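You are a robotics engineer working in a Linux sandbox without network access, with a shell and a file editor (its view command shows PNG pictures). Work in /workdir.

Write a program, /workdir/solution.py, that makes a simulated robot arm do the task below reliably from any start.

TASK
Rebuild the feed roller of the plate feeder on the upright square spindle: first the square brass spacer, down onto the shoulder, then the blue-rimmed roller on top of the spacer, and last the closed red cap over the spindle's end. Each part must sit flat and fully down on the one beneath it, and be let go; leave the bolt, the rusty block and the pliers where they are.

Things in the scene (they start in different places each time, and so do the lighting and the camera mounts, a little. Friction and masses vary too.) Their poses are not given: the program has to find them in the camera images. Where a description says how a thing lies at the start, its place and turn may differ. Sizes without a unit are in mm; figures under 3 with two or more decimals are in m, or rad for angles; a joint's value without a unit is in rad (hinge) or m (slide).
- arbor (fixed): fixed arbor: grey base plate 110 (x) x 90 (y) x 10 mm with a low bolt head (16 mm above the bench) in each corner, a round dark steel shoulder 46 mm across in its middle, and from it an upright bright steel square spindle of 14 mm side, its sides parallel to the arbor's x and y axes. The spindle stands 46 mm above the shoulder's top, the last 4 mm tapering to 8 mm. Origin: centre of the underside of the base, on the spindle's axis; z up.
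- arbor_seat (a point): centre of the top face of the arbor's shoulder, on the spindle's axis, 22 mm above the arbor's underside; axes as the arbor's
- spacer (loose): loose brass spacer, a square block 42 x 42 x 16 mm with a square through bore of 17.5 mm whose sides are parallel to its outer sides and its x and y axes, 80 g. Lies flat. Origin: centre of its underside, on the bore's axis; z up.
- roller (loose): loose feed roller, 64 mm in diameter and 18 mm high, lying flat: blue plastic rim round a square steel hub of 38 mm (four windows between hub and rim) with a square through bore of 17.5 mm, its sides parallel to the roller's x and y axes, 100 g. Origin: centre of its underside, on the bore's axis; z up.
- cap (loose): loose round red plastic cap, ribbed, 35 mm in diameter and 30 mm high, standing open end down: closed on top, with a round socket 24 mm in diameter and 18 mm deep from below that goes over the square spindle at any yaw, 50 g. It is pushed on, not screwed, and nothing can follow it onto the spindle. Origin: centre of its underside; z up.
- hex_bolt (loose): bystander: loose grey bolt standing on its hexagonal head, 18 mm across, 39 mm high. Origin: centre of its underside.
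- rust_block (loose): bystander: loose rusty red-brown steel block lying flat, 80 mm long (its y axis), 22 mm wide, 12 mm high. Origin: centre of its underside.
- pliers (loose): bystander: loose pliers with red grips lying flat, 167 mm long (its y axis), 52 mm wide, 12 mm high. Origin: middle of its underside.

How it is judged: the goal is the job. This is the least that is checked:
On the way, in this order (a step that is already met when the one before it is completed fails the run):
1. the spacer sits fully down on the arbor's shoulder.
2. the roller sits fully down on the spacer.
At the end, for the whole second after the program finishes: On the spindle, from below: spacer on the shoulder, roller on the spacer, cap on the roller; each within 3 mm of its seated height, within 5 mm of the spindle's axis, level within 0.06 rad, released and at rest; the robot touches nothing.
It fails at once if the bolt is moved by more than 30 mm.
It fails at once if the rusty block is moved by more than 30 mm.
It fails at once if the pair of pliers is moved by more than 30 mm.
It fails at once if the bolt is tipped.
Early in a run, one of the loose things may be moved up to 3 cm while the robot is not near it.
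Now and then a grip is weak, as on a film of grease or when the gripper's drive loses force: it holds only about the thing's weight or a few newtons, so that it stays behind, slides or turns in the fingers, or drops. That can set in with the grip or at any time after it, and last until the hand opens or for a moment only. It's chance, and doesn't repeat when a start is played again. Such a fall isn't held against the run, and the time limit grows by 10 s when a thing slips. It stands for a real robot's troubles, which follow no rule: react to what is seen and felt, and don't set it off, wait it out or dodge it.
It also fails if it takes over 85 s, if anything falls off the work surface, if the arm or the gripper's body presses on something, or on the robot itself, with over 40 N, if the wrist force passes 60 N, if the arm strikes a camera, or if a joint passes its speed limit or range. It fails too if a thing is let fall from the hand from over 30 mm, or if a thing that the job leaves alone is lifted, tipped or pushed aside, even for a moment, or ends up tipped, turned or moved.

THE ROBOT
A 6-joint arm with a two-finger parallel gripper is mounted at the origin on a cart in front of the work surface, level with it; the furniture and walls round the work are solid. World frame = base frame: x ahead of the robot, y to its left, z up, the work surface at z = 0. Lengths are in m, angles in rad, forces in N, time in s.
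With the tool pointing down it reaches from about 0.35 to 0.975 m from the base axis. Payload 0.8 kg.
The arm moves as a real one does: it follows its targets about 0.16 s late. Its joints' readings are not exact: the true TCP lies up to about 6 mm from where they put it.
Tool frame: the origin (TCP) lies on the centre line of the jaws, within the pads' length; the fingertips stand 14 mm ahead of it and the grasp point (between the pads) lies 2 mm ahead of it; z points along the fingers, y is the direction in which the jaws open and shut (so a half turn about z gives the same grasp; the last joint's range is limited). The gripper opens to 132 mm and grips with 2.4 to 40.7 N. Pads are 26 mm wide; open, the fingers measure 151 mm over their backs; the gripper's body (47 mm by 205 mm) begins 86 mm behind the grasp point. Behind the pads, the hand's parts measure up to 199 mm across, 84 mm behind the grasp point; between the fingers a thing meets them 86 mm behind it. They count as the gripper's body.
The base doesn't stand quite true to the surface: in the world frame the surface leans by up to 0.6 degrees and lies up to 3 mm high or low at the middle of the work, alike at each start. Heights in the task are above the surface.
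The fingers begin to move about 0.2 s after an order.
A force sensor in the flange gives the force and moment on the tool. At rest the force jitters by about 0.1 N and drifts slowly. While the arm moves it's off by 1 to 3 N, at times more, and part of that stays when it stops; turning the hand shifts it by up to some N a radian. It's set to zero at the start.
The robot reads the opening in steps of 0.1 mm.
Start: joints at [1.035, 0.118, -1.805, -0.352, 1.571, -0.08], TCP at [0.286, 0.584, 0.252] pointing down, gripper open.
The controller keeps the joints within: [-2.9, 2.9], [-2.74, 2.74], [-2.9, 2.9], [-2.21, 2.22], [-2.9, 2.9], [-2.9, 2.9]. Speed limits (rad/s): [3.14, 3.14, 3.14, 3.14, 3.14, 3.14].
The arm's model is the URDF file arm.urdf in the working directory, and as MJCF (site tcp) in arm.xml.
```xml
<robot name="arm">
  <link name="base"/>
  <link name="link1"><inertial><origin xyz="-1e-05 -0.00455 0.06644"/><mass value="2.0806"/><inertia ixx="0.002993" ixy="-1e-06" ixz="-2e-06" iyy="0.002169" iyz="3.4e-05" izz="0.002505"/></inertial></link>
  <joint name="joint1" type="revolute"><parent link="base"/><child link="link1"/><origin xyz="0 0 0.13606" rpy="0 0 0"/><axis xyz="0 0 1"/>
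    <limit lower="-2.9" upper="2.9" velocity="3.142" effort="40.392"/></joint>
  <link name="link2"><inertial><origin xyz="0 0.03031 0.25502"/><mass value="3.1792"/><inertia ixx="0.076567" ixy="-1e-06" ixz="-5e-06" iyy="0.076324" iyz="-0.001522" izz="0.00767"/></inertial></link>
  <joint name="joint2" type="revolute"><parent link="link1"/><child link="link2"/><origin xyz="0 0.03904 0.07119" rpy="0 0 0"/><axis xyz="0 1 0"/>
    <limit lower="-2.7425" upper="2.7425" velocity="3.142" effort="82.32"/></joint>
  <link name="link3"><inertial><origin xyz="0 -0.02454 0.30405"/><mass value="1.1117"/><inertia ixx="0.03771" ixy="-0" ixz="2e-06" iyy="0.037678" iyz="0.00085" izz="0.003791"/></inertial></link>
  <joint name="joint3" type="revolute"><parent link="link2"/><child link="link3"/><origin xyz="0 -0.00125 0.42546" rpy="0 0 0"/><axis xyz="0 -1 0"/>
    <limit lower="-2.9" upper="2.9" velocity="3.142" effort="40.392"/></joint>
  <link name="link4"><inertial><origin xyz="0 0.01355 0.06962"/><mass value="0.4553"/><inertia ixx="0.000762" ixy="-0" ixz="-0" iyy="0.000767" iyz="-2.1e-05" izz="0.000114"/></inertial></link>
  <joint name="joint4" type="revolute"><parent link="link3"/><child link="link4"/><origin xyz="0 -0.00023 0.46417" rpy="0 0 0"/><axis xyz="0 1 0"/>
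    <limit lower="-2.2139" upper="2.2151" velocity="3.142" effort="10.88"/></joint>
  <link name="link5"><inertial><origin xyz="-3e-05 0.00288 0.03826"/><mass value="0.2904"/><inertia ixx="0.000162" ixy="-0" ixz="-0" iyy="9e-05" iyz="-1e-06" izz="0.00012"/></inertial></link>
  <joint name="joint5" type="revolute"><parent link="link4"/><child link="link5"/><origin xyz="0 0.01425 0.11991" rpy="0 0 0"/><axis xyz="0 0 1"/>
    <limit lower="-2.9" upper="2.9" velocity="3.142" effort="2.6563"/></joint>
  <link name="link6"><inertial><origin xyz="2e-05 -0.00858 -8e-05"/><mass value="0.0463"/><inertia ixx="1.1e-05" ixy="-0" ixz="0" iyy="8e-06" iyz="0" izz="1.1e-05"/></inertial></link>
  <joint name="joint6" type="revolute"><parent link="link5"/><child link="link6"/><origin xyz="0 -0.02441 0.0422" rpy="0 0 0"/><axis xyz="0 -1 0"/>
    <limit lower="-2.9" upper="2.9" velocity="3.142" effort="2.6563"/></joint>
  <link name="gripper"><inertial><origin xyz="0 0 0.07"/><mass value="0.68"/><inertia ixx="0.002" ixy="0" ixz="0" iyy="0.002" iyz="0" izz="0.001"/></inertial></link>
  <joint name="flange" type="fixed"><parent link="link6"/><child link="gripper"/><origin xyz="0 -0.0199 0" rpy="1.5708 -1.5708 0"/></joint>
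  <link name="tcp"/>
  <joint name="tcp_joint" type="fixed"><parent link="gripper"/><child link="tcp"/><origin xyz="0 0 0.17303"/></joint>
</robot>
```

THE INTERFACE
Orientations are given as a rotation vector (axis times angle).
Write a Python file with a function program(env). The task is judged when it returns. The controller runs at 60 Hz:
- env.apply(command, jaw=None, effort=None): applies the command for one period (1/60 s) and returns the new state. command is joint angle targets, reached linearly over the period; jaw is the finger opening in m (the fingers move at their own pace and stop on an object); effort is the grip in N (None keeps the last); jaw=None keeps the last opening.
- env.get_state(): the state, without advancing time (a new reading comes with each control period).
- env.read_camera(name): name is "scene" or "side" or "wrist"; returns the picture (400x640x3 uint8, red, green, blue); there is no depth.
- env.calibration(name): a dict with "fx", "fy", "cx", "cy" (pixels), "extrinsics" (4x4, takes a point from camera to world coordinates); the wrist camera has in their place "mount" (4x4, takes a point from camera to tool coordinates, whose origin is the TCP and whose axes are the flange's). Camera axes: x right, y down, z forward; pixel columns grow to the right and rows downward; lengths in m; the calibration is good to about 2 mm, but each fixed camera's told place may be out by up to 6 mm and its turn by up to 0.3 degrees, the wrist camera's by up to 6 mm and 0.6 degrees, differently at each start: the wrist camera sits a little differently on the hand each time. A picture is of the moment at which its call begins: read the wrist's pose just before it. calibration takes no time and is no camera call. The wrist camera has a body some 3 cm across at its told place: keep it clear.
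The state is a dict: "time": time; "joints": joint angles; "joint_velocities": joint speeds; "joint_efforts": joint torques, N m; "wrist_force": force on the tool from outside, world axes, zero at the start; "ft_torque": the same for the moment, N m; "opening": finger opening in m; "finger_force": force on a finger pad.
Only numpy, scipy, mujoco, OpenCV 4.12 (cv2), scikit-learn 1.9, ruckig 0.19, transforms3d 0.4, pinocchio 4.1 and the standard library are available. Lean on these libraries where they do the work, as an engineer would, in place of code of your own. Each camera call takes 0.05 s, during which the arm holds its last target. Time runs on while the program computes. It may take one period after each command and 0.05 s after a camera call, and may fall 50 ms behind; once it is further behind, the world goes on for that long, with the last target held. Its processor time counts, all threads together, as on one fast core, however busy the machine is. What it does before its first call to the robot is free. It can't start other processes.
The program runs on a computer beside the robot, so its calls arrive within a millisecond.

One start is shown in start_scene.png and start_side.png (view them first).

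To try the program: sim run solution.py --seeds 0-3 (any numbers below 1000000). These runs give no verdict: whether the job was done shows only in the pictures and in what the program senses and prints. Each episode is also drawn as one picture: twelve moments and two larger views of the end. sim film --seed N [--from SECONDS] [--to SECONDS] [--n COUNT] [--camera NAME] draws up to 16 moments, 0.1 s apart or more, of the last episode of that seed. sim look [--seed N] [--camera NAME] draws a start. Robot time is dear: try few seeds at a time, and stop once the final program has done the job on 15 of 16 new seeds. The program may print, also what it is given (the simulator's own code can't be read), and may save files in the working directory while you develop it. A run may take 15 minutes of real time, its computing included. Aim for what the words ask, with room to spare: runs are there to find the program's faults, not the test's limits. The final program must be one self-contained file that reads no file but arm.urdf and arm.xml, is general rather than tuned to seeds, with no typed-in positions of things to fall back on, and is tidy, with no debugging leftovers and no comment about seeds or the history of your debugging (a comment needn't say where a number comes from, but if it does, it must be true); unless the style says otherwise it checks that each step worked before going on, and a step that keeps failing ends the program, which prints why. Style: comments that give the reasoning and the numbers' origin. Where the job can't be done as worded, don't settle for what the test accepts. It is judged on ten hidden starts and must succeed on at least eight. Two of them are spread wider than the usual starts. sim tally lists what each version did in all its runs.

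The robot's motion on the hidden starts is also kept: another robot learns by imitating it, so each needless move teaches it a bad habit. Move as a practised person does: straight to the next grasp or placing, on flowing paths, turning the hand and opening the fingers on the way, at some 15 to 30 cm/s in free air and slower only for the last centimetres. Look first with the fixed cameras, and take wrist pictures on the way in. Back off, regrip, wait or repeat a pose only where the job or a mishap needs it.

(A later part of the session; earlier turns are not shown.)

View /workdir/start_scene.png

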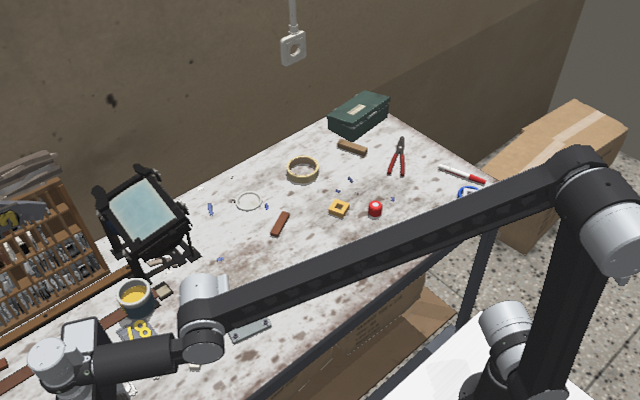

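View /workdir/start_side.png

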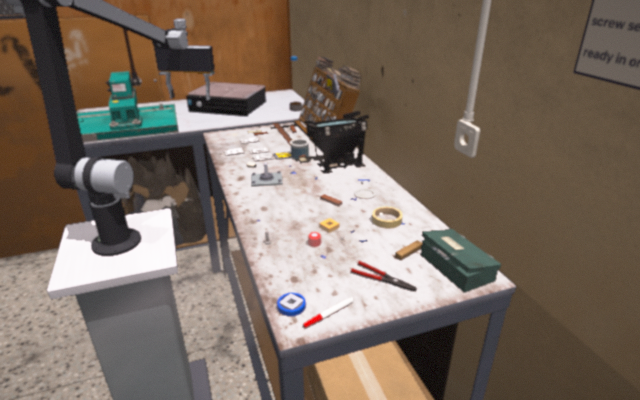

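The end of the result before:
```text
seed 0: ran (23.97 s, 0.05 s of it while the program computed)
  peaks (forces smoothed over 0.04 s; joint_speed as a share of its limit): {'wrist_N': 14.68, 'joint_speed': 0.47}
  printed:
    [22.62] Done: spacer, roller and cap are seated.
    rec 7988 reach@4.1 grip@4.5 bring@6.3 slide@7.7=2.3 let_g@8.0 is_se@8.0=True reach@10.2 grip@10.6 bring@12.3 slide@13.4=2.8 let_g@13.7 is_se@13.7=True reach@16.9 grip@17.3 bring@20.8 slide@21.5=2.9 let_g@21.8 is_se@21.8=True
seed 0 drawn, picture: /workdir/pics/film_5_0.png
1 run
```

```bash
cd /workdir; python show.py 7988 fps; python show.py 7988 l 3.0 8.4
```

View /workdir/m1.png

View /workdir/m2.png

```text
 0.00 fit_hand    pic1  [-3.1  1.4 -3.5] axis [-0.8 -1.2] yaw -0.4 sd [0.1 0.1 0.1 2.6 3.9] ag 1.00 n 133
 1.78 fit_hand    pic2  [-3.1  1.5 -3.5] axis [-0.1 -4.9] yaw -0.3 sd [0.1 0.  0.1 1.4 3.6] ag 1.00 n 123
 1.78 sight_arbor pic2  [526.  127.9  -8. ] axis [-3.1 -9.7] yaw -33.4 sd [0.1 0.3 0.4 3.2 3. ] ag 0.97 n 215
 2.57 fit_hand    pic3  [-3.1  1.5 -3.5] axis [ 0.5 -5.1] yaw -0.3 sd [0.  0.  0.1 1.2 3.4] ag 0.94 n 116
 2.57 sight_part  pic3  [611.5 -53.3  -3.4] axis [-0.4 -4.5] yaw 4.2 sd [0.1 0.5 0.7 9.2 8.3] ag 1.00 n 70
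 2.57 sight_part  pic3  [611.5 -53.3  -3.4] axis [-0.7 -4.5] yaw 4.2 sd [0.1 0.5 0.7 9.2 8.3] ag 1.00 n 70
 2.92 fit_hand    pic4  [-3.1  1.5 -3.5] axis [ 0.9 -5.1] yaw -0.3 sd [0.  0.  0.1 1.  3.2] ag 1.00 n 123
 2.92 sight_part  pic4  [611.4 -53.2  -2.7] axis [-0.2  0. ] yaw 4.2 sd [0.1 0.2 0.7 9.6 8.9] ag 1.00 n 68
 2.92 sight_part  pic4  [611.4 -53.2  -2.7] axis [-0.2  0. ] yaw 4.2 sd [0.1 0.2 0.7 9.6 8.9] ag 1.00 n 68
 3.60 fit_hand    pic5  [-3.2  1.6 -3.5] axis [ 1.4 -5.1] yaw -0.3 sd [0.  0.  0.1 1.  3. ] ag 1.00 n 123
 3.60 sight_part  pic5  [611.6 -53.   -2.1] axis [-1.   0.2] yaw 4.1 sd [0.2 0.1 0.5 8.7 9.8] ag 0.99 n 74
 3.60 sight_part  pic5  [611.6 -53.   -2.1] axis [-1.   0.3] yaw 4.1 sd [0.2 0.1 0.5 8.7 9.8] ag 0.99 n 74
 5.55 fit_grasp   pic6  [-0.3 -0.  17.7] axis [13.3 -0.1] yaw 0.3 sd [ 0.2  0.1  0.3  7.1 13.9] ag 1.00 n 98
 5.55 fit_arbor   pic6  [526.3 128.9  -8. ] axis [-3.7 -9.3] yaw -33.1 sd [0.5 0.5 0.8 3.5 3.4] ag 0.16 n 19
 6.00 fit_grasp   pic7  [-0.1 -0.2 17.5] axis [12.8  7.1] yaw 0.3 sd [ 0.2  0.1  0.3  6.9 13.7] ag 1.00 n 98
 6.00 fit_arbor   pic7  [526.2 131.7  -3.8] axis [ -4.9 -10.8] yaw -33.6 sd [0.1 0.1 0.3 3.5 3.4] ag 0.92 n 135
 6.33 fit_grasp   pic8  [-0.1 -0.3 17.5] axis [13.2 13.3] yaw 0.4 sd [ 0.2  0.1  0.3  6.8 13.4] ag 1.00 n 98
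 6.33 fit_arbor   pic8  [526.4 131.6  -3.2] axis [-7.1 -9.6] yaw -33.5 sd [0.1 0.1 0.3 3.8 3.7] ag 0.92 n 137
 7.95 is_seated   pic10 [528.4 131.2  21.6] axis [ -1.7 -10.6] yaw -33.2 sd [ 0.2  0.1  0.3 11.5 14.7] ag 0.90 n 89
 8.70 fit_hand    pic11 [-3.2  1.6 -3.5] axis [ 1.7 -5. ] yaw -0.4 sd [0.  0.  0.1 0.9 2.9] ag 0.98 n 121
 8.70 sight_part  pic11 [455.5  10.9  -1.8] axis [-22.7 -11.1] yaw -15.7 sd [0.3 0.2 0.4 7.2 7.3] ag 0.80 n 118
 8.70 sight_part  pic11 [455.5  10.9  -1.8] axis [-22.  -12.6] yaw -15.7 sd [0.3 0.2 0.4 7.1 7.3] ag 0.80 n 118
 9.07 sight_part  pic12 [455.3  10.3  -1.9] axis [-0.4 -3. ] yaw 28.7 sd [0.3 0.2 0.6 8.7 8.7] ag 0.64 n 69
 9.07 sight_part  pic12 [455.6  10.4  -0.8] axis [-0.4 -0.1] yaw -15.6 sd [0.3 0.1 0.5 8.  9.2] ag 0.80 n 86
 9.67 fit_hand    pic13 [-3.2  1.6 -3.5] axis [ 2.  -4.8] yaw -0.4 sd [0.  0.  0.  0.9 2.7] ag 1.00 n 126
 9.67 sight_part  pic13 [456.    9.8  -0.3] axis [-6.3 -1.6] yaw -14.6 sd [0.2 0.1 0.3 7.9 8.8] ag 0.75 n 116
 9.67 sight_part  pic13 [456.    9.8  -0.3] axis [-6.  -2.3] yaw -14.7 sd [0.2 0.1 0.3 8.  8.8] ag 0.75 n 115
11.43 fit_grasp   pic14 [-0.2 -0.2 18.9] axis [-27.7  16.1] yaw 0.8 sd [0.2 0.1 0.2 6.6 8.9] ag 0.72 n 144
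11.43 fit_arbor   pic14 [527.  131.6  -3. ] axis [-1.9 -5.7] yaw -33.6 sd [0.  0.1 0.2 2.7 2.5] ag 0.93 n 223
11.88 fit_grasp   pic15 [-0.1 -0.3 18.8] axis [-35.5  23. ] yaw 0.8 sd [0.2 0.1 0.2 6.5 8.6] ag 0.72 n 144
11.88 fit_arbor   pic15 [526.5 131.5  -2.8] axis [-3.2 -5.1] yaw -33.6 sd [0.1 0.1 0.3 3.2 3.1] ag 0.91 n 124
12.28 fit_grasp   pic16 [-0.  -0.3 18.7] axis [-41.6  28.9] yaw 1.0 sd [0.2 0.1 0.2 6.4 8.5] ag 0.72 n 144
12.28 fit_arbor   pic16 [526.3 131.6  -3.3] axis [-5.3 -4.3] yaw -33.6 sd [0.1 0.1 0.3 3.7 3.5] ag 0.93 n 120
13.72 fit_hand    pic18 [-3.2  1.6 -3.4] axis [ 2.  -4.7] yaw -0.4 sd [0.  0.  0.  0.8 2.6] ag 0.86 n 107
13.72 is_seated   pic18 [528.9 131.2  38.8] axis [-60.5  26.7] yaw -33.1 sd [0.1 0.1 0.2 8.5 8. ] ag 0.71 n 144
15.53 fit_hand    pic19 [-3.2  1.6 -3.4] axis [ 2.2 -4.8] yaw -0.4 sd [0.  0.  0.  0.8 2.6] ag 0.98 n 121
15.53 sight_part  pic19 [ 390.1 -291.5   -7.9] axis [5.9 3.3] yaw -0.5 sd [0.7 0.6 1.4 7.2 7.2] ag 0.55 n 43
15.53 sight_part  pic19 [ 389.7 -291.7   -9. ] axis [3.5 2. ] yaw 4.7 sd [0.8 0.7 1.7 7.2 7.3] ag 0.67 n 51
15.82 fit_hand    pic20 [-3.2  1.6 -3.4] axis [ 2.1 -4.9] yaw -0.4 sd [0.  0.  0.  0.8 2.5] ag 0.93 n 115
15.82 sight_part  pic20 [ 391.2 -289.9   -7.4] axis [3.3 3. ] yaw 7.0 sd [0.4 0.2 1.1 7.  7.1] ag 0.79 n 55
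15.82 sight_part  pic20 [ 390.9 -290.    -8. ] axis [4.3 2.7] yaw 6.5 sd [0.4 0.2 1.1 7.  7.1] ag 0.80 n 56
16.45 fit_hand    pic21 [-3.2  1.6 -3.4] axis [ 2.2 -4.9] yaw -0.4 sd [0.  0.  0.  0.7 2.4] ag 0.98 n 121
16.45 sight_part  pic21 [ 391.5 -288.8   -6.2] axis [ 3.  -0.9] yaw -2.9 sd [0.4 0.3 1.1 6.5 6.8] ag 0.79 n 61
16.45 sight_part  pic21 [ 391.5 -288.6   -6.6] axis [ 2.1 -1.3] yaw -2.2 sd [0.3 0.2 0.8 6.5 6.8] ag 0.78 n 60
19.28 fit_grasp   pic22 [-1.2  0.4 22.7] axis [3.6 3.4] yaw -29.1 sd [0.4 0.1 0.7 5.4 6.3] ag 0.66 n 68
19.28 fit_arbor   pic22 [526.7 131.7  -3.2] axis [-3.5 -0.5] yaw -33.7 sd [0.1 0.1 0.2 3.6 2.7] ag 0.94 n 151
19.73 fit_grasp   pic23 [-1.   0.4 22.8] axis [-5.3  2.3] yaw -35.1 sd [0.3 0.1 0.6 5.5 6.2] ag 0.68 n 70
19.73 fit_arbor   pic23 [526.3 131.3  -3.1] axis [-4.7 -2.6] yaw -33.5 sd [0.1 0.1 0.2 3.3 3.2] ag 0.90 n 128
20.15 fit_grasp   pic24 [-1.3  0.4 23.4] axis [-8.5  3.4] yaw -31.9 sd [0.2 0.1 0.4 5.5 6.2] ag 0.65 n 67
20.15 fit_arbor   pic24 [526.2 131.4  -3.2] axis [-6.3 -3.4] yaw -33.5 sd [0.1 0.1 0.3 3.2 3.6] ag 0.90 n 120
21.80 is_seated   pic26 [528.1 130.3  54.6] axis [56.2 32.7] yaw 15.8 sd [ 0.4  0.2  1.1 11.1 34.3] ag 0.24 n 25
gaps []
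3.02 [601.7 -41.3 104. ] [580.3 -20.2 106.4] [ 4.7 -6.3  0.4] [-19.2 -19.8  -5.3] 60.1 0.0
3.07 [605.1 -46.5 103.8] [584.7 -32.1 104.9] [ 4.6 -5.2 -0.3] [-29.5 -15.1  -4.9] 60.1 0.0
3.12 [607.8 -50.2 102.8] [589.5 -38.2 103.9] [ 5.1 -4.8 -1. ] [-17.8 -14.2  -5.1] 60.1 0.0
3.17 [609.6 -52.2 100.3] [594.2 -43.3 103.5] [ 4.5 -4.2 -1.2] [-15.1 -17.7  -5.5] 60.1 0.0
3.22 [610.8 -53.   96.1] [598.  -50.  103.1] [ 4.5 -5.3  0.5] [-17.9 -14.6  -5.2] 60.1 0.0
3.27 [611.3 -53.2  90.4] [601.4 -56.1 101.9] [ 4.9 -6.   0.4] [-33.3 -13.9  -4.3] 60.1 0.0
3.32 [611.4 -53.2  84. ] [605.  -56.2  99.5] [ 5.3 -5.7 -0. ] [-17.3 -16.8  -5.3] 60.1 0.0
3.37 [611.4 -53.2  77.5] [607.3 -55.7  95.4] [ 4.6 -5.5  0.3] [-18.9 -14.9  -5.7] 60.1 0.0
3.42 [611.4 -53.2  71. ] [608.5 -54.8  89.8] [ 4.2 -4.7  0.3] [-18.9 -15.3  -4.9] 60.1 0.0
3.47 [611.4 -53.2  64.5] [609.3 -54.   83.5] [ 4.1 -4.1 -0.5] [-16.1 -11.4  -5.3] 60.1 0.0
3.52 [611.4 -53.2  58. ] [611.  -53.7  78. ] [ 4.7 -4.  -1. ] [-16.2 -14.4  -5.1] 60.1 0.0
3.57 [611.4 -53.2  50.4] [613.1 -54.4  73.2] [ 4.8 -5.3 -0. ] [-18.  -13.9  -5.9] 60.1 0.0
3.67 [611.4 -53.2  40.6] [615.9 -55.4  61.7] [ 5.  -4.6 -0.1] [-19.2 -19.3  -4.9] 60.1 0.0
3.72 [611.5 -53.1  32.7] [615.3 -55.3  55.1] [ 4.3 -4.6 -0.6] [-17.4 -12.3  -5.3] 60.1 0.0
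3.77 [611.5 -53.1  28.3] [615.1 -55.7  48.8] [ 5.  -5.   0.1] [-19.4 -14.9  -5.3] 60.1 0.0
3.82 [611.5 -53.   25.3] [614.8 -55.9  42.5] [ 5.9 -4.6 -0.1] [-19.8 -16.3  -5.4] 60.1 0.0
3.87 [611.6 -53.   23.2] [613.6 -55.5  36.1] [ 5.1 -4.5 -0.9] [-17.9 -13.7  -5.6] 60.1 0.0
3.92 [611.6 -53.   21.2] [612.5 -54.9  30.8] [ 4.7 -4.2 -1.5] [-16.8 -12.8  -5.4] 60.1 0.0
3.97 [611.6 -53.   18.9] [612.2 -54.4  27.3] [ 4.4 -4.5 -0.9] [-16.9 -13.1  -6. ] 60.1 0.0
4.02 [611.6 -53.   16.9] [612.6 -54.1  24.8] [ 4.3 -3.8 -0.1] [-17.1 -14.6  -5.4] 60.1 0.0
4.07 [611.6 -53.   16. ] [612.8 -53.9  22.6] [ 4.8 -4.4  0.6] [-16.9 -14.4  -5.1] 60.1 0.0
4.12 [611.6 -53.   15.9] [612.4 -53.6  20.1] [ 5.2 -5.1 -0.3] [-18.2 -15.6  -6.2] 60.1 0.0
4.17 [611.6 -53.   15.9] [611.8 -53.3  18.1] [ 4.4 -4.8 -0.6] [-16.6 -13.1  -5.4] 60.1 0.0
4.22 [611.6 -53.   15.9] [611.6 -53.1  17. ] [ 5.1 -4.4 -0.2] [-17.  -14.   -5.2] 60.1 0.0
4.27 [611.6 -53.   15.9] [611.9 -53.1  16.7] [ 5.  -4.6 -0.3] [-18.2 -14.9  -6.2] 60.1 0.0
4.32 [611.6 -53.   15.9] [612.1 -53.1  16.7] [ 5.  -4.2 -0.4] [-18.4 -15.3  -5.2] 60.1 0.0
4.37 [611.6 -53.   15.9] [612.1 -53.   16.6] [ 4.7 -4.4 -0.6] [-18.6 -14.4  -5.2] 57.7 0.0
4.42 [611.6 -53.   15.9] [612.  -53.   16.4] [ 4.7 -4.3 -0.5] [-18.8 -14.2  -5.2] 50.2 0.0
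4.47 [611.6 -53.   15.9] [612.  -53.1  16.4] [ 4.7 -3.4 -1. ] [-20.4 -14.7  -5.9] 41.9 30.0
4.52 [611.6 -53.   16. ] [612.  -53.1  16.4] [ 4.5 -4.5 -0.3] [-16.8 -11.2  -5.5] 41.9 30.0
4.57 [611.6 -53.   16.9] [612.  -53.1  16.4] [ 4.8 -4.6 -0.2] [-18.2 -11.6  -5.9] 41.9 30.0
4.62 [611.6 -53.   19.2] [612.  -53.1  16.4] [ 4.5 -4.8 -0.5] [-17.9 -12.3  -4.5] 41.9 30.0
4.67 [611.6 -53.   23.3] [612.  -53.1  16.4] [ 4.6 -4.9 -0.5] [-18.4 -12.3  -4.8] 41.9 30.0
4.72 [611.6 -53.   29.1] [611.9 -53.1  16.4] [ 5.4 -4.6 -0. ] [-20.2 -26.4  -4.6] 41.9 30.0
4.77 [611.6 -53.   36.6] [609.9 -52.8  16.6] [ 4.5 -5.2 -1.7] [-18.9 -17.4  -4.9] 41.9 30.0
4.82 [611.6 -53.   45.2] [607.4 -52.6  18.2] [ 4.3 -4.5 -3.3] [-18.4  -9.5  -4.7] 41.9 30.0
4.87 [611.4 -52.7  54.2] [607.4 -52.4  23.9] [ 4.6 -4.9 -2.4] [-17.7 -11.5  -3.8] 41.9 30.0
4.92 [610.9 -51.6  63.2] [608.3 -52.5  32.3] [ 5.7 -4.4 -1. ] [-18.6 -19.8  -6. ] 41.9 30.0
4.97 [609.8 -49.3  72.2] [607.6 -52.3  40.1] [ 5.5 -4.8 -0.6] [-20.8 -19.   -5.1] 41.9 30.0
5.02 [608.  -45.5  80.7] [605.1 -51.7  46.7] [ 5.  -5.2 -2.1] [-18.  -14.3  -5. ] 41.9 30.0
5.07 [605.5 -40.1  88. ] [603.2 -50.9  54.2] [ 4.5 -5.9 -3.3] [-25.6 -11.7  -4.9] 41.9 30.0
5.12 [602.2 -33.1  93.7] [602.8 -48.3  63.4] [ 4.  -5.2 -2.1] [-21.4 -15.7  -4.8] 41.9 30.0
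5.17 [598.1 -24.5  97.5] [602.6 -44.7  72.8] [ 4.2 -7.3 -2.2] [-25.2 -16.1  -5.4] 41.9 30.0
5.22 [593.4 -14.4  99.7] [601.9 -39.5  81.3] [ 5.9 -6.6 -1.2] [-23.4 -15.5  -5.5] 41.9 30.0
5.27 [588.1  -3.2 100.4] [601. -33.  89.] [ 6.3 -7.2 -0.7] [-26.  -20.1  -5.8] 41.9 30.0
5.32 [582.4   8.8 100.5] [598.4 -24.8  94.4] [ 5.9 -6.6 -1.6] [-27.8 -21.6  -5.4] 41.9 30.0
5.37 [576.7  21.  100.5] [593.7 -14.7  96.8] [ 5.3 -6.4 -0.4] [-25.3 -19.2  -6.4] 41.9 30.0
5.42 [570.9  33.2 100.5] [587.9  -3.7  97.4] [ 4.7 -5.9 -2.5] [-26.5 -15.6  -7.2] 41.9 30.0
5.47 [565.2  45.4 100.5] [582.1   8.   97.7] [ 4.4 -6.9 -1.3] [-25.  -16.3  -7.3] 41.9 30.0
5.52 [558.4  59.6 100.5] [576.5  19.9  98. ] [ 4.2 -8.1  0.1] [-27.8 -16.9  -7.6] 41.9 30.0
5.62 [549.9  77.7 100.5] [564.2  44.6  98.1] [ 4.3 -7.6 -0.8] [-37.1 -13.9  -8.1] 41.9 30.0
5.67 [542.9  92.4 100.5] [558.3  59.3  97.7] [ 6.1 -7.7 -0.6] [-29.5 -17.   -8.3] 41.9 30.0
5.72 [538.3 101.9 100.5] [552.8  74.   97.9] [ 5.5 -9.1 -0.6] [-27.2 -16.8  -9.5] 41.9 30.0
5.77 [534.5 109.9 100.5] [547.2  87.   98.2] [ 5.7 -8.8 -1.1] [-32.1 -15.7 -10. ] 41.9 30.0
5.82 [531.4 116.4 100.5] [541.7  99.6  98.3] [ 4.8 -7.4 -0.8] [-11.3 -11.4  -9.2] 41.9 30.0
5.87 [529.1 121.2 100.5] [537.2 106.4  98.1] [ 5.  -9.2 -1.1] [-33.2 -14.5  -8.5] 41.9 30.0
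5.92 [527.5 124.4 100.5] [533.3 113.   98. ] [ 5.3 -9.2 -1. ] [-34.9 -14.   -9.8] 41.9 30.0
5.97 [526.5 126.4 100.5] [530.  120.3  98.1] [ 5.5 -8.7 -0.2] [-33.2 -12.3  -9.8] 41.9 30.0
6.07 [526.1 127.1 100.5] [525.7 129.5  98.4] [ 4.5 -7.6 -1.1] [-26.5 -11.6  -8.6] 41.9 30.0
6.12 [526.  127.6  99.8] [525.2 129.5  98.7] [ 4.7 -8.5 -1.8] [-33.4 -14.7  -9.2] 41.9 30.0
6.17 [526.  128.6  98.2] [525.3 129.2  99.1] [ 4.4 -8.7 -1.1] [-32.5 -14.3  -9.5] 41.9 30.0
6.22 [525.9 129.8  96.5] [525.6 129.5  99.3] [ 5.  -9.2 -1.3] [-32.3 -17.3  -8.9] 41.9 30.0
6.27 [525.9 130.5  94.7] [525.6 129.7  99.3] [ 4.7 -9.3 -1.6] [-34.4 -14.4  -9.8] 41.9 30.0
6.32 [525.8 130.7  92.4] [525.8 130.1  99.4] [ 4.5 -9.  -1.4] [-31.6 -12.5  -9.4] 41.9 30.0
6.42 [525.8 130.7  89.9] [527.  131.2  98.1] [ 4.5 -8.6 -1.2] [-31.8 -16.4  -9.3] 41.9 30.0
6.47 [525.8 130.7  88.4] [526.4 131.3  95.9] [ 4.1 -8.8 -0.9] [-32.4 -13.4  -9.3] 41.9 30.0
6.52 [525.8 130.7  86.9] [526.  131.   93.6] [ 4.2 -9.1 -1.5] [-32.  -13.1 -10. ] 41.9 30.0
6.57 [525.8 130.6  85.4] [526.  130.5  91.7] [ 4.2 -9.3 -1.6] [-33.1 -13.9  -9.3] 41.9 30.0
6.62 [525.8 130.6  83.9] [526.1 130.4  90. ] [ 4.6 -8.3 -1. ] [-32.2 -14.2  -9.1] 41.9 30.0
6.67 [525.8 130.6  82.4] [526.2 130.4  88.2] [ 5.2 -8.7 -1.2] [-31.3 -14.5  -9.2] 41.9 30.0
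6.72 [525.8 130.6  80.9] [526.1 130.5  86.4] [ 4.8 -8.9 -0.9] [-31.3 -14.6  -8.5] 41.9 30.0
6.77 [525.8 130.6  79.4] [525.9 130.6  84.5] [ 4.6 -8.9 -1.4] [-32.3 -13.3  -9.8] 41.9 30.0
6.82 [525.8 130.6  77.9] [525.9 130.5  82.8] [ 4.8 -8.7 -1.5] [-31.5 -13.4  -8.4] 41.9 30.0
6.87 [525.8 130.6  76.4] [525.9 130.5  81.2] [ 4.6 -8.4 -0.9] [-31.4 -14.   -8.8] 41.9 30.0
6.92 [525.8 130.6  74.9] [526.  130.6  79.7] [ 4.2 -8.6 -0.8] [-31.5 -14.8  -8.2] 41.9 30.0
6.97 [525.8 130.6  73.4] [525.9 130.6  78.1] [ 4.4 -8.8 -1. ] [-32.9 -13.9  -8.8] 41.9 30.0
7.02 [525.8 130.6  71.6] [525.9 130.5  76.5] [ 4.6 -8.8 -1.2] [-32.7 -14.1  -8.4] 41.9 30.0
7.07 [525.8 130.6  68.9] [525.9 130.5  75. ] [ 4.5 -8.7 -0.9] [-31.8 -13.9  -9.6] 41.9 30.0
7.12 [525.8 130.6  65.5] [526.1 130.6  73.3] [ 4.6 -8.3 -0.7] [-31.2 -14.8  -9. ] 41.9 30.0
7.17 [525.8 130.6  62. ] [526.3 130.6  71.3] [ 4.9 -8.1 -0.1] [-31.6 -15.   -9.2] 41.9 30.0
7.22 [525.8 130.6  58.5] [526.4 130.6  68.6] [ 4.6 -8.2 -1.1] [-31.7 -15.5  -8.8] 41.9 30.0
7.27 [525.8 130.6  55. ] [526.1 130.6  65.3] [ 4.3 -8.2 -1.2] [-31.2 -14.9  -9.4] 41.9 30.0
7.32 [525.8 130.6  51.5] [525.9 130.5  61.8] [ 4.9 -8.7 -1.1] [-32.5 -14.3  -9.8] 41.9 30.0
7.37 [525.8 130.6  48. ] [525.8 130.5  58.3] [ 4.9 -8.4 -1.1] [-31.6 -14.4  -9.9] 41.9 30.0
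7.42 [525.8 130.6  44.5] [525.9 130.5  54.9] [ 4.2 -8.6 -1.1] [-32.4 -14.   -9. ] 41.9 30.0
7.47 [525.8 130.6  41. ] [526.  130.5  51.5] [ 4.7 -8.6 -1.2] [-32.5 -14.9  -9.6] 41.9 30.0
7.52 [525.8 130.6  37.8] [526.  130.5  48. ] [ 5.  -8.5 -1.1] [-31.8 -16.5  -8.8] 41.9 30.0
7.57 [525.8 130.6  35.6] [525.9 130.5  44.6] [ 5.  -8.4 -1.3] [-31.  -14.9  -8.6] 41.9 30.0
7.62 [525.8 130.6  34.9] [525.8 130.4  41.2] [ 4.9 -8.5 -1.4] [-31.9 -15.6  -9.4] 41.9 30.0
7.67 [525.8 130.6  35.4] [525.7 130.4  38.6] [ -6.1 -11.2  13.6] [-48.9 126.8  -9.5] 41.9 30.0
7.72 [525.8 130.6  36.3] [527.6 131.   38.7] [ 5.7 -8.1 -0.4] [-30.2 -23.5  -8.7] 41.9 30.0
7.82 [525.8 130.6  37.7] [528.1 131.   38.7] [ 4.2 -8.3  3.4] [-34.4  12.1  -8.5] 41.9 30.0
7.87 [525.8 130.6  38.5] [528.1 131.   38.7] [ 4.3 -8.6  3.4] [-33.7   4.7  -9.1] 41.9 30.0
7.92 [525.8 130.6  38.6] [527.9 131.   38.6] [ 5.6 -7.4  1.1] [-29.5 -24.5  -8.9] 42.6 0.0
8.02 [525.8 130.6  38.6] [524.  130.2  35.2] [ 4.4 -9.  -0.7] [-33.1 -12.   -9.2] 55.8 0.0
8.07 [525.8 130.6  38.9] [524.5 130.6  35.8] [ 4.5 -8.3 -0.3] [-31.4 -14.1  -8.4] 58.5 0.0
8.12 [525.8 130.6  40.2] [525.4 130.7  36.5] [ 5.2 -8.3  0.2] [-31.  -19.5  -8.6] 59.5 0.0
8.17 [525.8 130.6  43.1] [524.4 130.5  35.8] [ 4.6 -8.7 -0.3] [-32.4 -16.6  -8.7] 59.8 0.0
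8.22 [525.8 130.6  47.7] [522.8 130.3  35.2] [ 4.1 -8.6 -0.9] [-32.7 -11.7  -7.9] 59.9 0.0
8.27 [525.8 130.6  54.2] [522.8 130.4  37.2] [ 4.8 -8.4 -1.2] [-32.  -14.6  -8.5] 59.9 0.0
8.32 [525.8 130.6  62. ] [523.2 130.2  41.2] [ 5.  -8.7 -0.4] [-32.4 -18.   -9. ] 59.9 0.0
8.37 [525.8 130.6  70.5] [521.9 130.1  45.3] [ 4.7 -9.4 -1.1] [-32.6 -16.2  -8. ] 60.1 0.0
```

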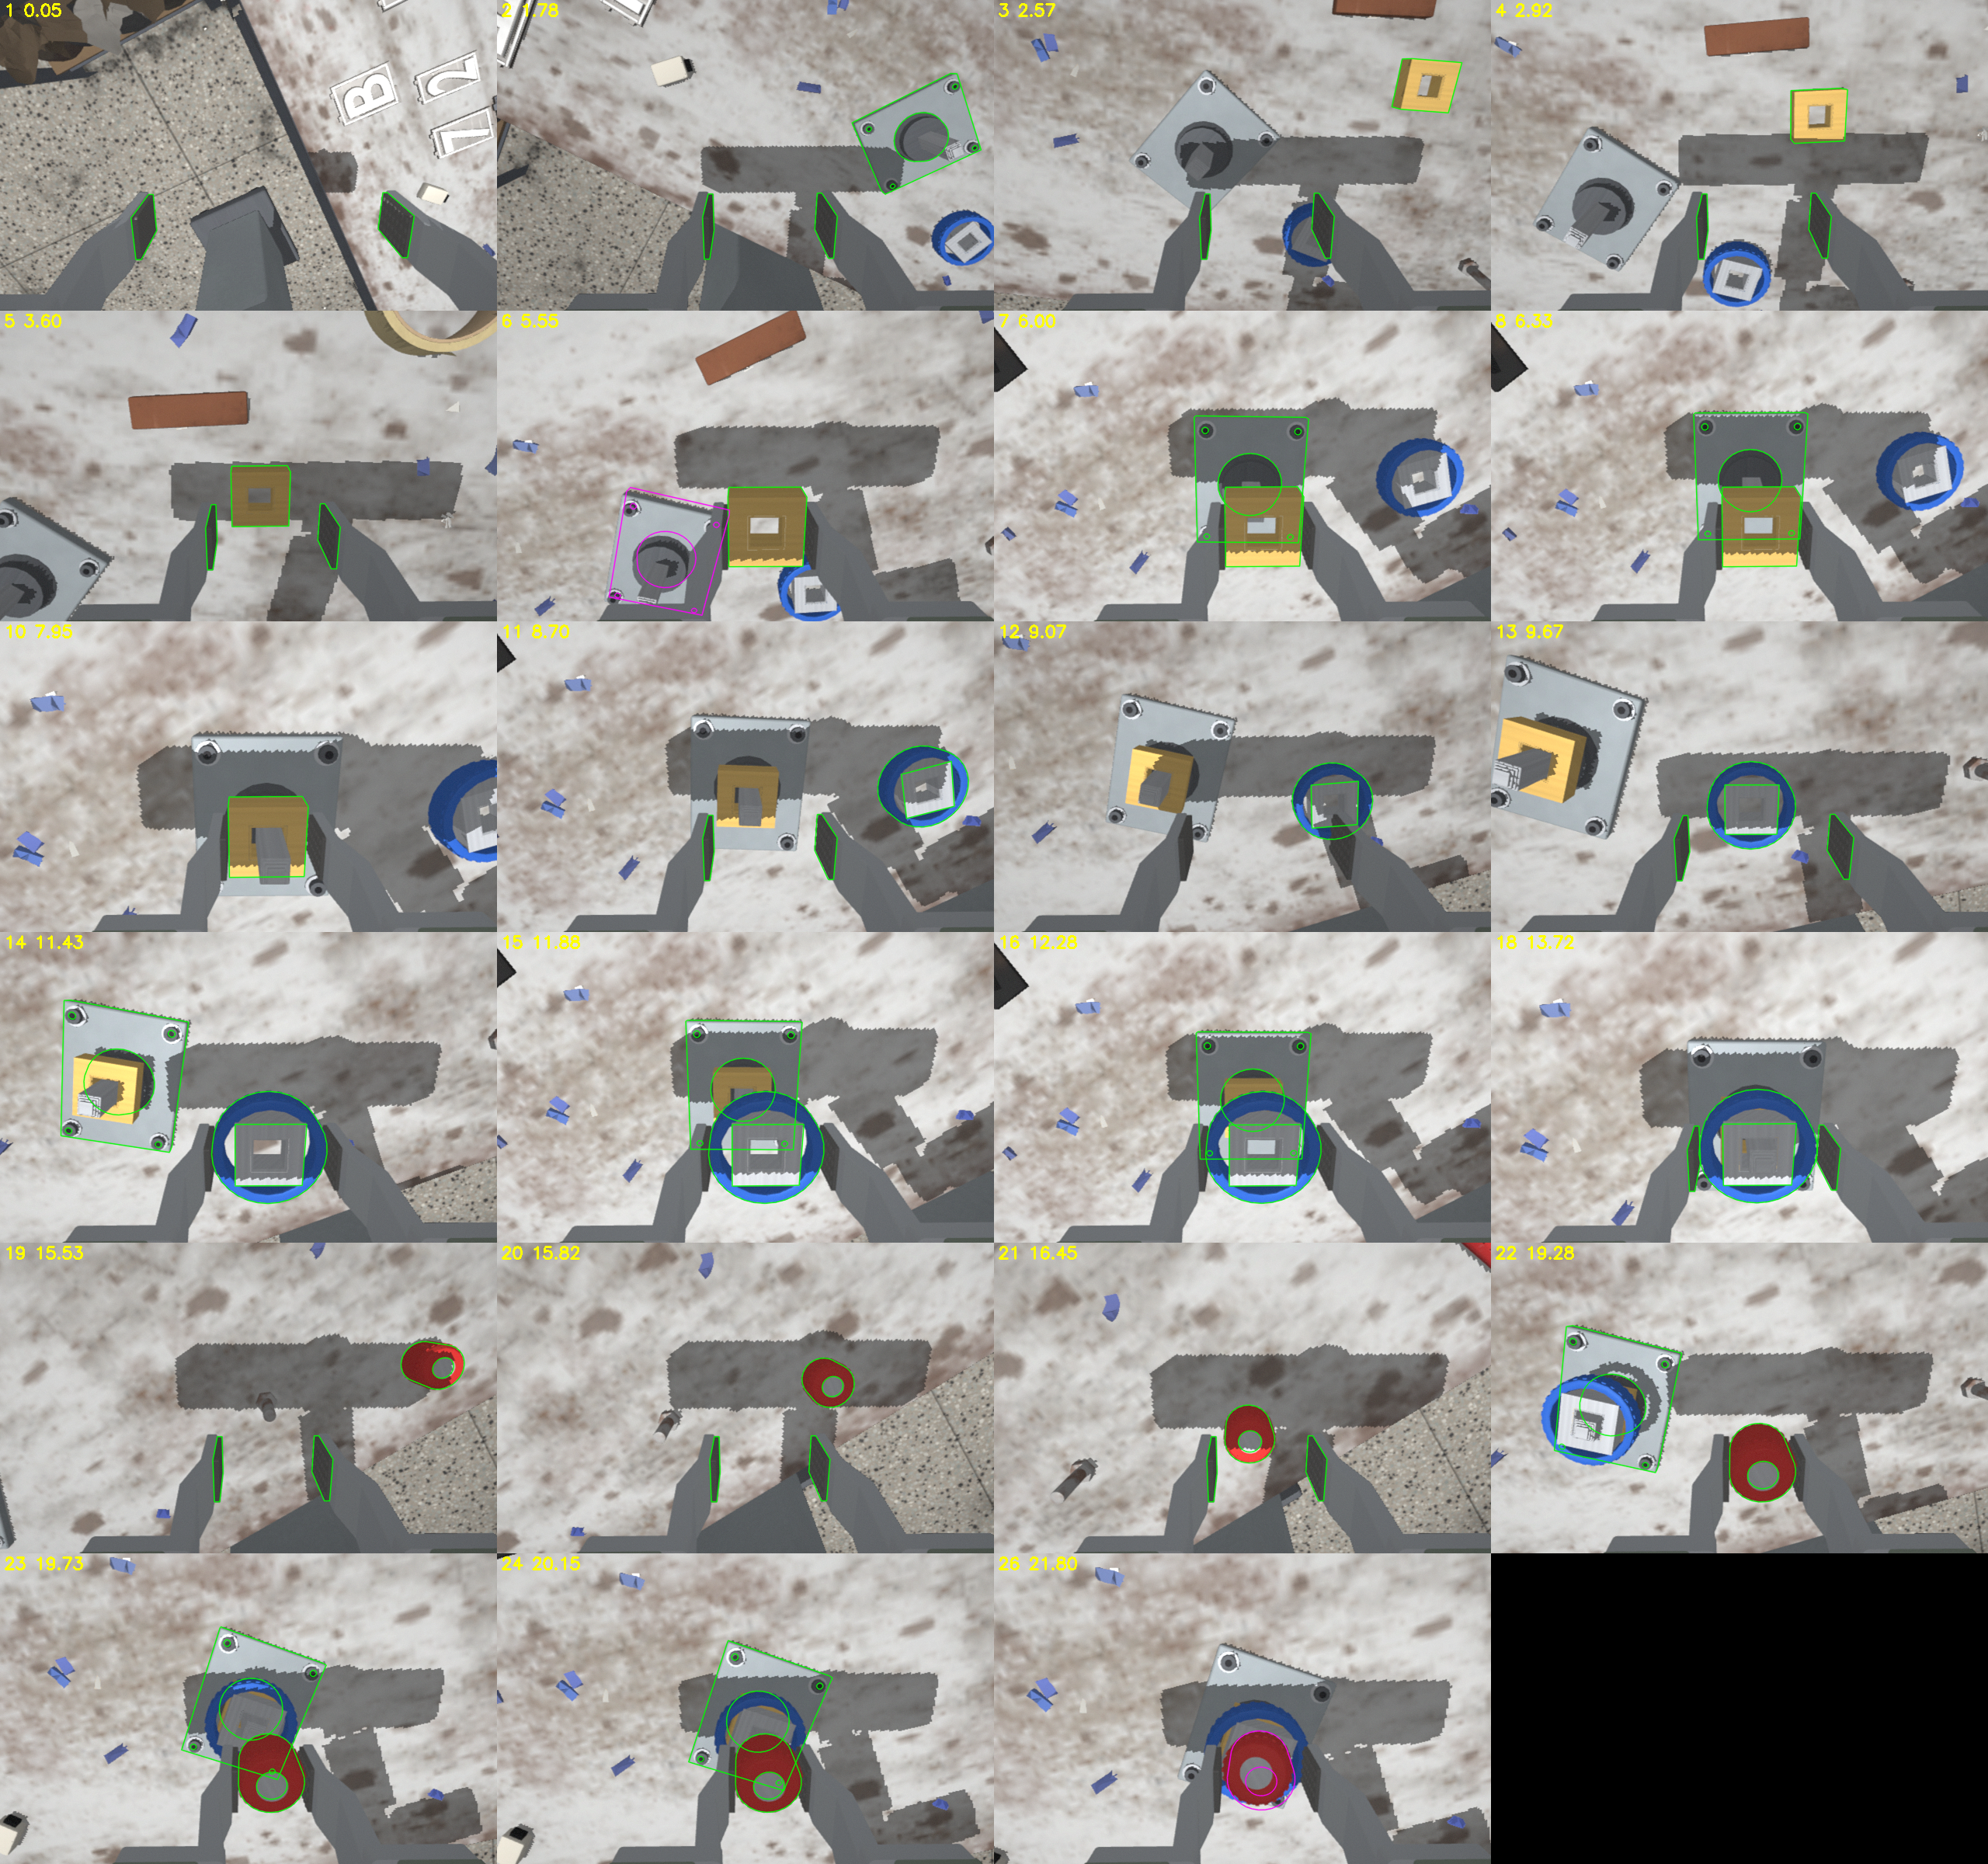

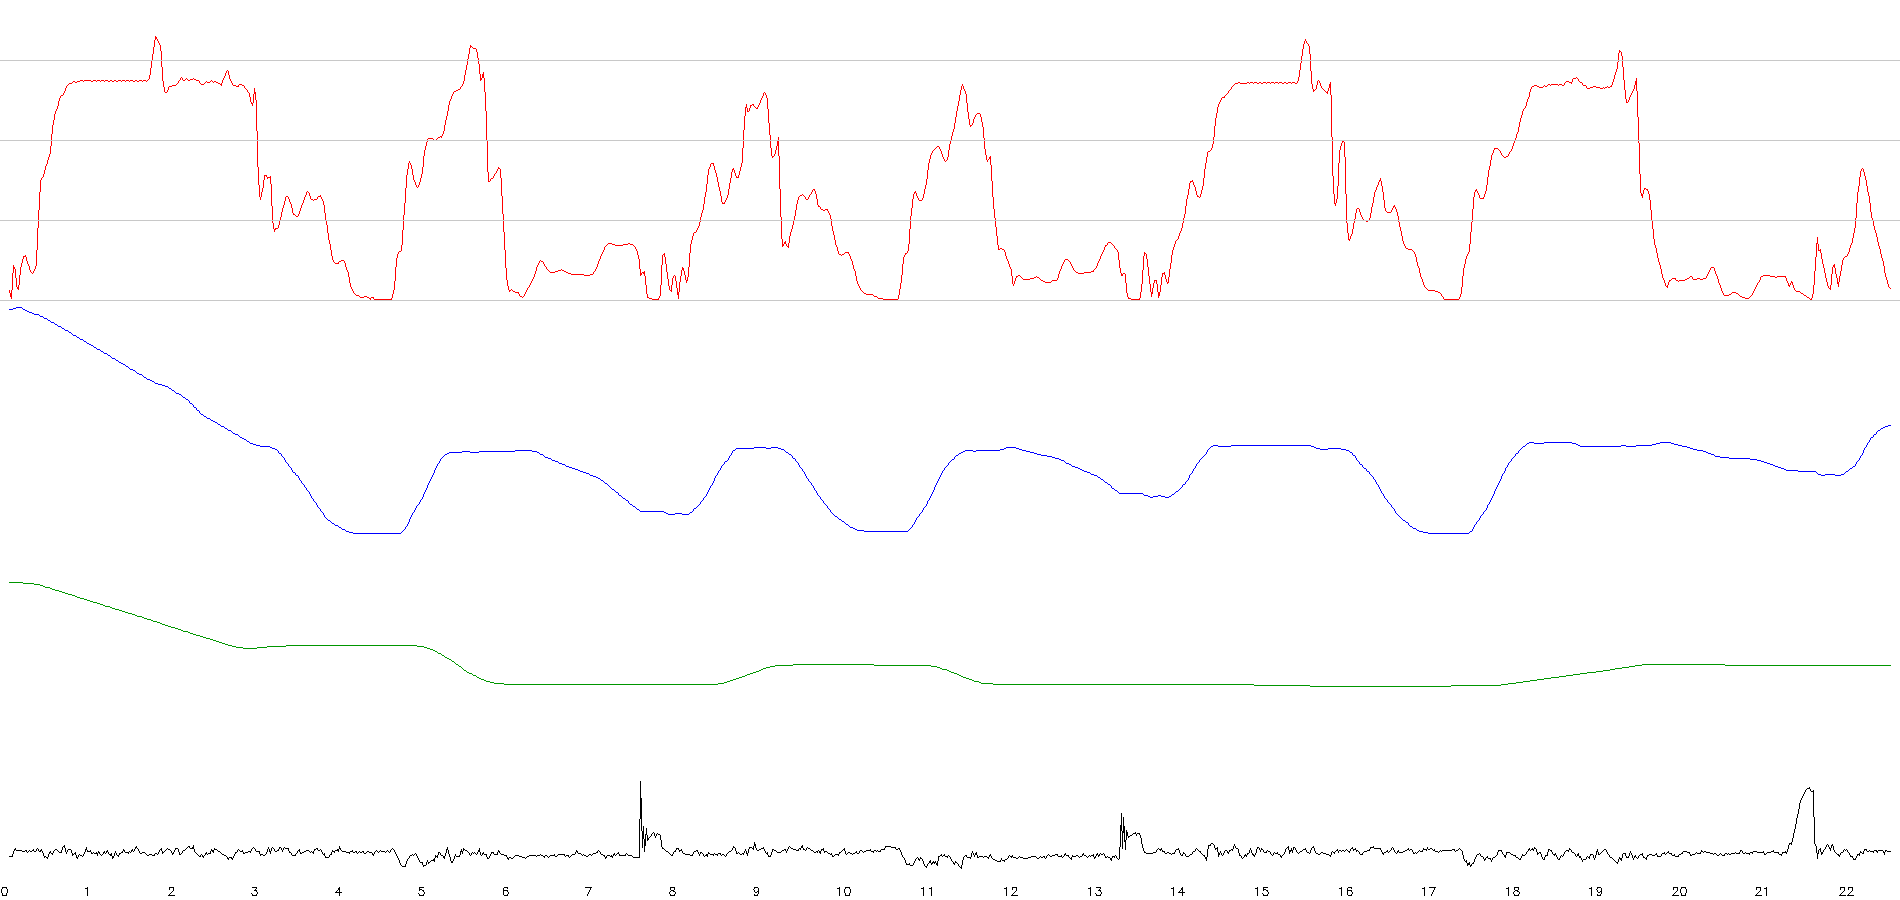

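```bash
cd /workdir; python show.py 7988 l 20.0 22.7; sim film --seed 0 --from 20.8 --to 23 --n 12 --camera wrist
```

View /workdir/pics/film_5_0.png

```text
20.02 [527.1 131.2 102.9] [525.4 132.3 106.4] [ 4.9 -6.3 -1.1] [-25.6 -15.9  -6.7] 35.0 30.0
20.07 [527.1 131.2 101.1] [525.7 131.9 105.1] [ 5.2 -6.5 -1.3] [-24.7 -14.6  -6. ] 35.0 30.0
20.12 [527.1 131.2  99.1] [526.4 132.  104.2] [ 4.8 -6.5 -0.7] [-23.7 -14.9  -7.4] 35.0 30.0
20.22 [527.1 131.2  96.5] [528.  132.5 102.2] [ 4.7 -6.7 -0.5] [-24.1 -16.2  -7.2] 35.0 30.0
20.27 [527.1 131.2  94.1] [528.2 132.6 100.8] [ 4.9 -6.8 -1. ] [-25.2 -14.   -7.2] 35.0 30.0
20.32 [527.1 131.2  92.4] [529.  132.7  99.8] [ 5.2 -6.6 -0.6] [-25.8 -13.6  -8.3] 35.0 30.0
20.37 [527.1 131.2  91.1] [530.  132.8  99. ] [ 4.8 -7.1 -0.1] [-26.2 -15.6  -8.3] 35.0 30.0
20.42 [527.1 131.2  90.7] [530.6 132.7  97.8] [ 5.3 -6.5 -0.6] [-25.3 -16.9  -7.3] 35.0 30.0
20.47 [527.1 131.2  90.7] [530.5 132.4  96.2] [ 5.2 -6.8 -0.6] [-24.8 -17.5  -7.2] 35.0 30.0
20.52 [527.1 131.2  90.7] [529.7 132.1  94.4] [ 4.8 -6.7 -0.7] [-24.1 -14.9  -7.4] 35.0 30.0
20.57 [527.1 131.2  90.7] [528.9 131.9  93.1] [ 5.1 -6.5 -1. ] [-25.4 -15.7  -6.6] 35.0 30.0
20.62 [527.1 131.2  90.7] [528.5 131.7  92.4] [ 5.4 -6.3 -1. ] [-25.1 -16.5  -7.3] 35.0 30.0
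20.67 [527.1 131.2  90.7] [528.4 131.6  92.1] [ 5.5 -6.3 -0.9] [-24.1 -16.9  -8. ] 35.0 30.0
20.72 [527.1 131.2  90.7] [528.2 131.6  91.9] [ 5.3 -6.4 -0.8] [-23.9 -16.9  -7.8] 35.0 30.0
20.77 [527.1 131.2  90.7] [527.9 131.5  91.6] [ 5.  -6.3 -0.6] [-23.7 -16.4  -6.9] 35.0 30.0
20.82 [527.1 131.2  90.7] [527.7 131.4  91.3] [ 5.2 -6.4 -0.6] [-24.9 -15.6  -6.8] 35.0 30.0
20.87 [527.1 131.2  90.4] [527.5 131.4  91.1] [ 5.1 -6.3 -0.8] [-23.8 -16.7  -7. ] 35.0 30.0
20.92 [527.1 131.2  89.3] [527.5 131.3  91.1] [ 4.7 -6.3 -0.7] [-24.5 -15.5  -7.4] 35.0 30.0
20.97 [527.1 131.2  87.8] [527.6 131.3  90.9] [ 5.2 -6.6 -0.8] [-24.5 -15.2  -7.3] 35.0 30.0
21.02 [527.1 131.2  86.3] [527.6 131.3  90.3] [ 4.9 -6.2 -0.3] [-23.5 -16.   -7.8] 35.0 30.0
21.07 [527.1 131.2  84.8] [527.5 131.3  89.2] [ 5.2 -6.7 -0.4] [-25.4 -14.9  -7.3] 35.0 30.0
21.12 [527.1 131.2  83.3] [527.3 131.2  87.7] [ 5.3 -6.2 -0.9] [-24.8 -15.2  -7.3] 35.0 30.0
21.17 [527.1 131.2  81.8] [527.1 131.2  86.2] [ 5.2 -6.4 -0.4] [-23.6 -15.   -7.4] 35.0 30.0
21.22 [527.1 131.2  80.3] [527.1 131.2  84.7] [ 5.8 -6.8 -0.1] [-24.2 -16.   -7.5] 35.0 30.0
21.27 [527.1 131.2  78.9] [527.1 131.1  83.3] [ 5.4 -6.3 -0.4] [-25.1 -15.6  -8.3] 35.0 30.0
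21.32 [527.1 131.2  77.8] [527.1 131.1  81.8] [ 4.7 -5.9 -1.1] [-23.2 -15.4  -7.1] 35.0 30.0
21.37 [527.1 131.2  76.6] [527.1 131.1  80.3] [ 5.  -6.4 -0.4] [-24.5 -15.8  -6.6] 35.0 30.0
21.42 [527.1 131.2  75.4] [527.3 131.1  79.3] [ 4.4 -6.2  1.3] [-27.2  -2.3  -7.2] 35.0 30.0
21.47 [527.1 131.2  74.2] [528.3 131.3  79.2] [ 3.  -6.8  3. ] [-32.1  28.9  -6.9] 35.0 30.0
21.52 [527.1 131.2  73.3] [528.8 131.3  79. ] [ 0.2 -7.2  7.6] [-40.3  87.5  -8.8] 35.0 30.0
21.62 [527.1 131.2  74.5] [529.4 131.3  78.5] [-3.1 -7.5 12.1] [-53.7 165.4  -8.6] 35.0 30.0
21.67 [527.1 131.2  76.9] [529.5 131.3  78.4] [-2.9 -7.5 12.1] [-52.5 165.4  -9.4] 35.0 30.0
21.72 [527.1 131.2  78.4] [529.8 131.3  78.2] [ 4.1 -6.6  1.6] [-26.4  -5.2  -6.9] 35.7 0.0
21.77 [527.1 131.2  79. ] [527.6 131.2  75.9] [ 5.2 -5.3 -0.2] [-17.8 -13.   -7.5] 41.9 0.0
21.87 [527.1 131.2  79.1] [527.3 128.   75.7] [ 4.9 -6.9  1. ] [-28.6 -12.4  -8.2] 51.6 0.0
21.92 [527.1 131.2  79.8] [527.5 128.6  75.8] [ 5.7 -6.3  0.8] [-24.9 -21.1  -7.5] 52.5 0.0
21.97 [527.1 131.2  81.9] [525.8 129.   74.8] [ 4.5 -6.3 -0.6] [-24.2 -12.8  -7.1] 52.9 0.0
22.02 [527.1 131.2  85.7] [525.  129.4  74.8] [ 5.  -6.4 -1.3] [-25.1 -13.7  -7.5] 52.9 0.0
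22.07 [527.1 131.2  91.2] [525.3 130.   76.8] [ 5.8 -6.6  0. ] [-24.3 -20.1  -7.6] 53.0 0.0
22.12 [527.1 131.2  98. ] [524.7 130.1  79.5] [ 5.8 -6.8 -0.6] [-23.9 -19.7  -7.6] 53.0 0.0
22.17 [527.1 131.2 105.2] [522.7 129.8  82.1] [ 4.9 -6.3 -1.3] [-25.2 -15.3  -7.2] 53.0 0.0
22.22 [527.1 131.2 112.3] [521.4 129.7  86.2] [ 4.7 -6.7 -1.5] [-25.5 -12.6  -7.7] 53.0 0.0
22.27 [527.1 131.2 118.3] [522.2 129.8  93.1] [ 4.9 -6.3 -0.3] [-26.1 -14.4  -6.2] 53.0 0.0
22.32 [527.1 131.2 122.8] [523.8 130.  101.1] [ 5.6 -5.7  0.1] [-24.4 -16.9  -7. ] 53.0 0.0
22.37 [527.1 131.2 125.4] [524.6 130.2 108.2] [ 5.1 -5.2 -0.1] [-23.4 -17.3  -7.3] 53.0 0.0
22.42 [527.1 131.2 126.5] [524.8 130.2 113.7] [ 4.8 -6.5 -0.5] [-25.7 -15.9  -7.2] 53.0 0.0
22.47 [527.1 131.2 126.8] [525.  130.3 118. ] [ 4.5 -6.3 -0.6] [-25.5 -14.4  -7.4] 53.0 0.0
22.52 [527.1 131.2 126.8] [525.5 130.3 121.3] [ 5.  -5.7 -0. ] [-24.8 -15.9  -7.4] 53.0 0.0
22.57 [527.1 131.2 126.8] [525.9 130.3 123.4] [ 5.2 -6.8 -0. ] [-25.7 -16.   -7.6] 53.0 0.0
22.62 [527.1 131.2 126.8] [526.  130.2 124.4] [ 4.8 -6.7 -0.3] [-26.  -15.2  -7.3] 53.0 0.0
picture: /workdir/pics/part_0_0.png
```

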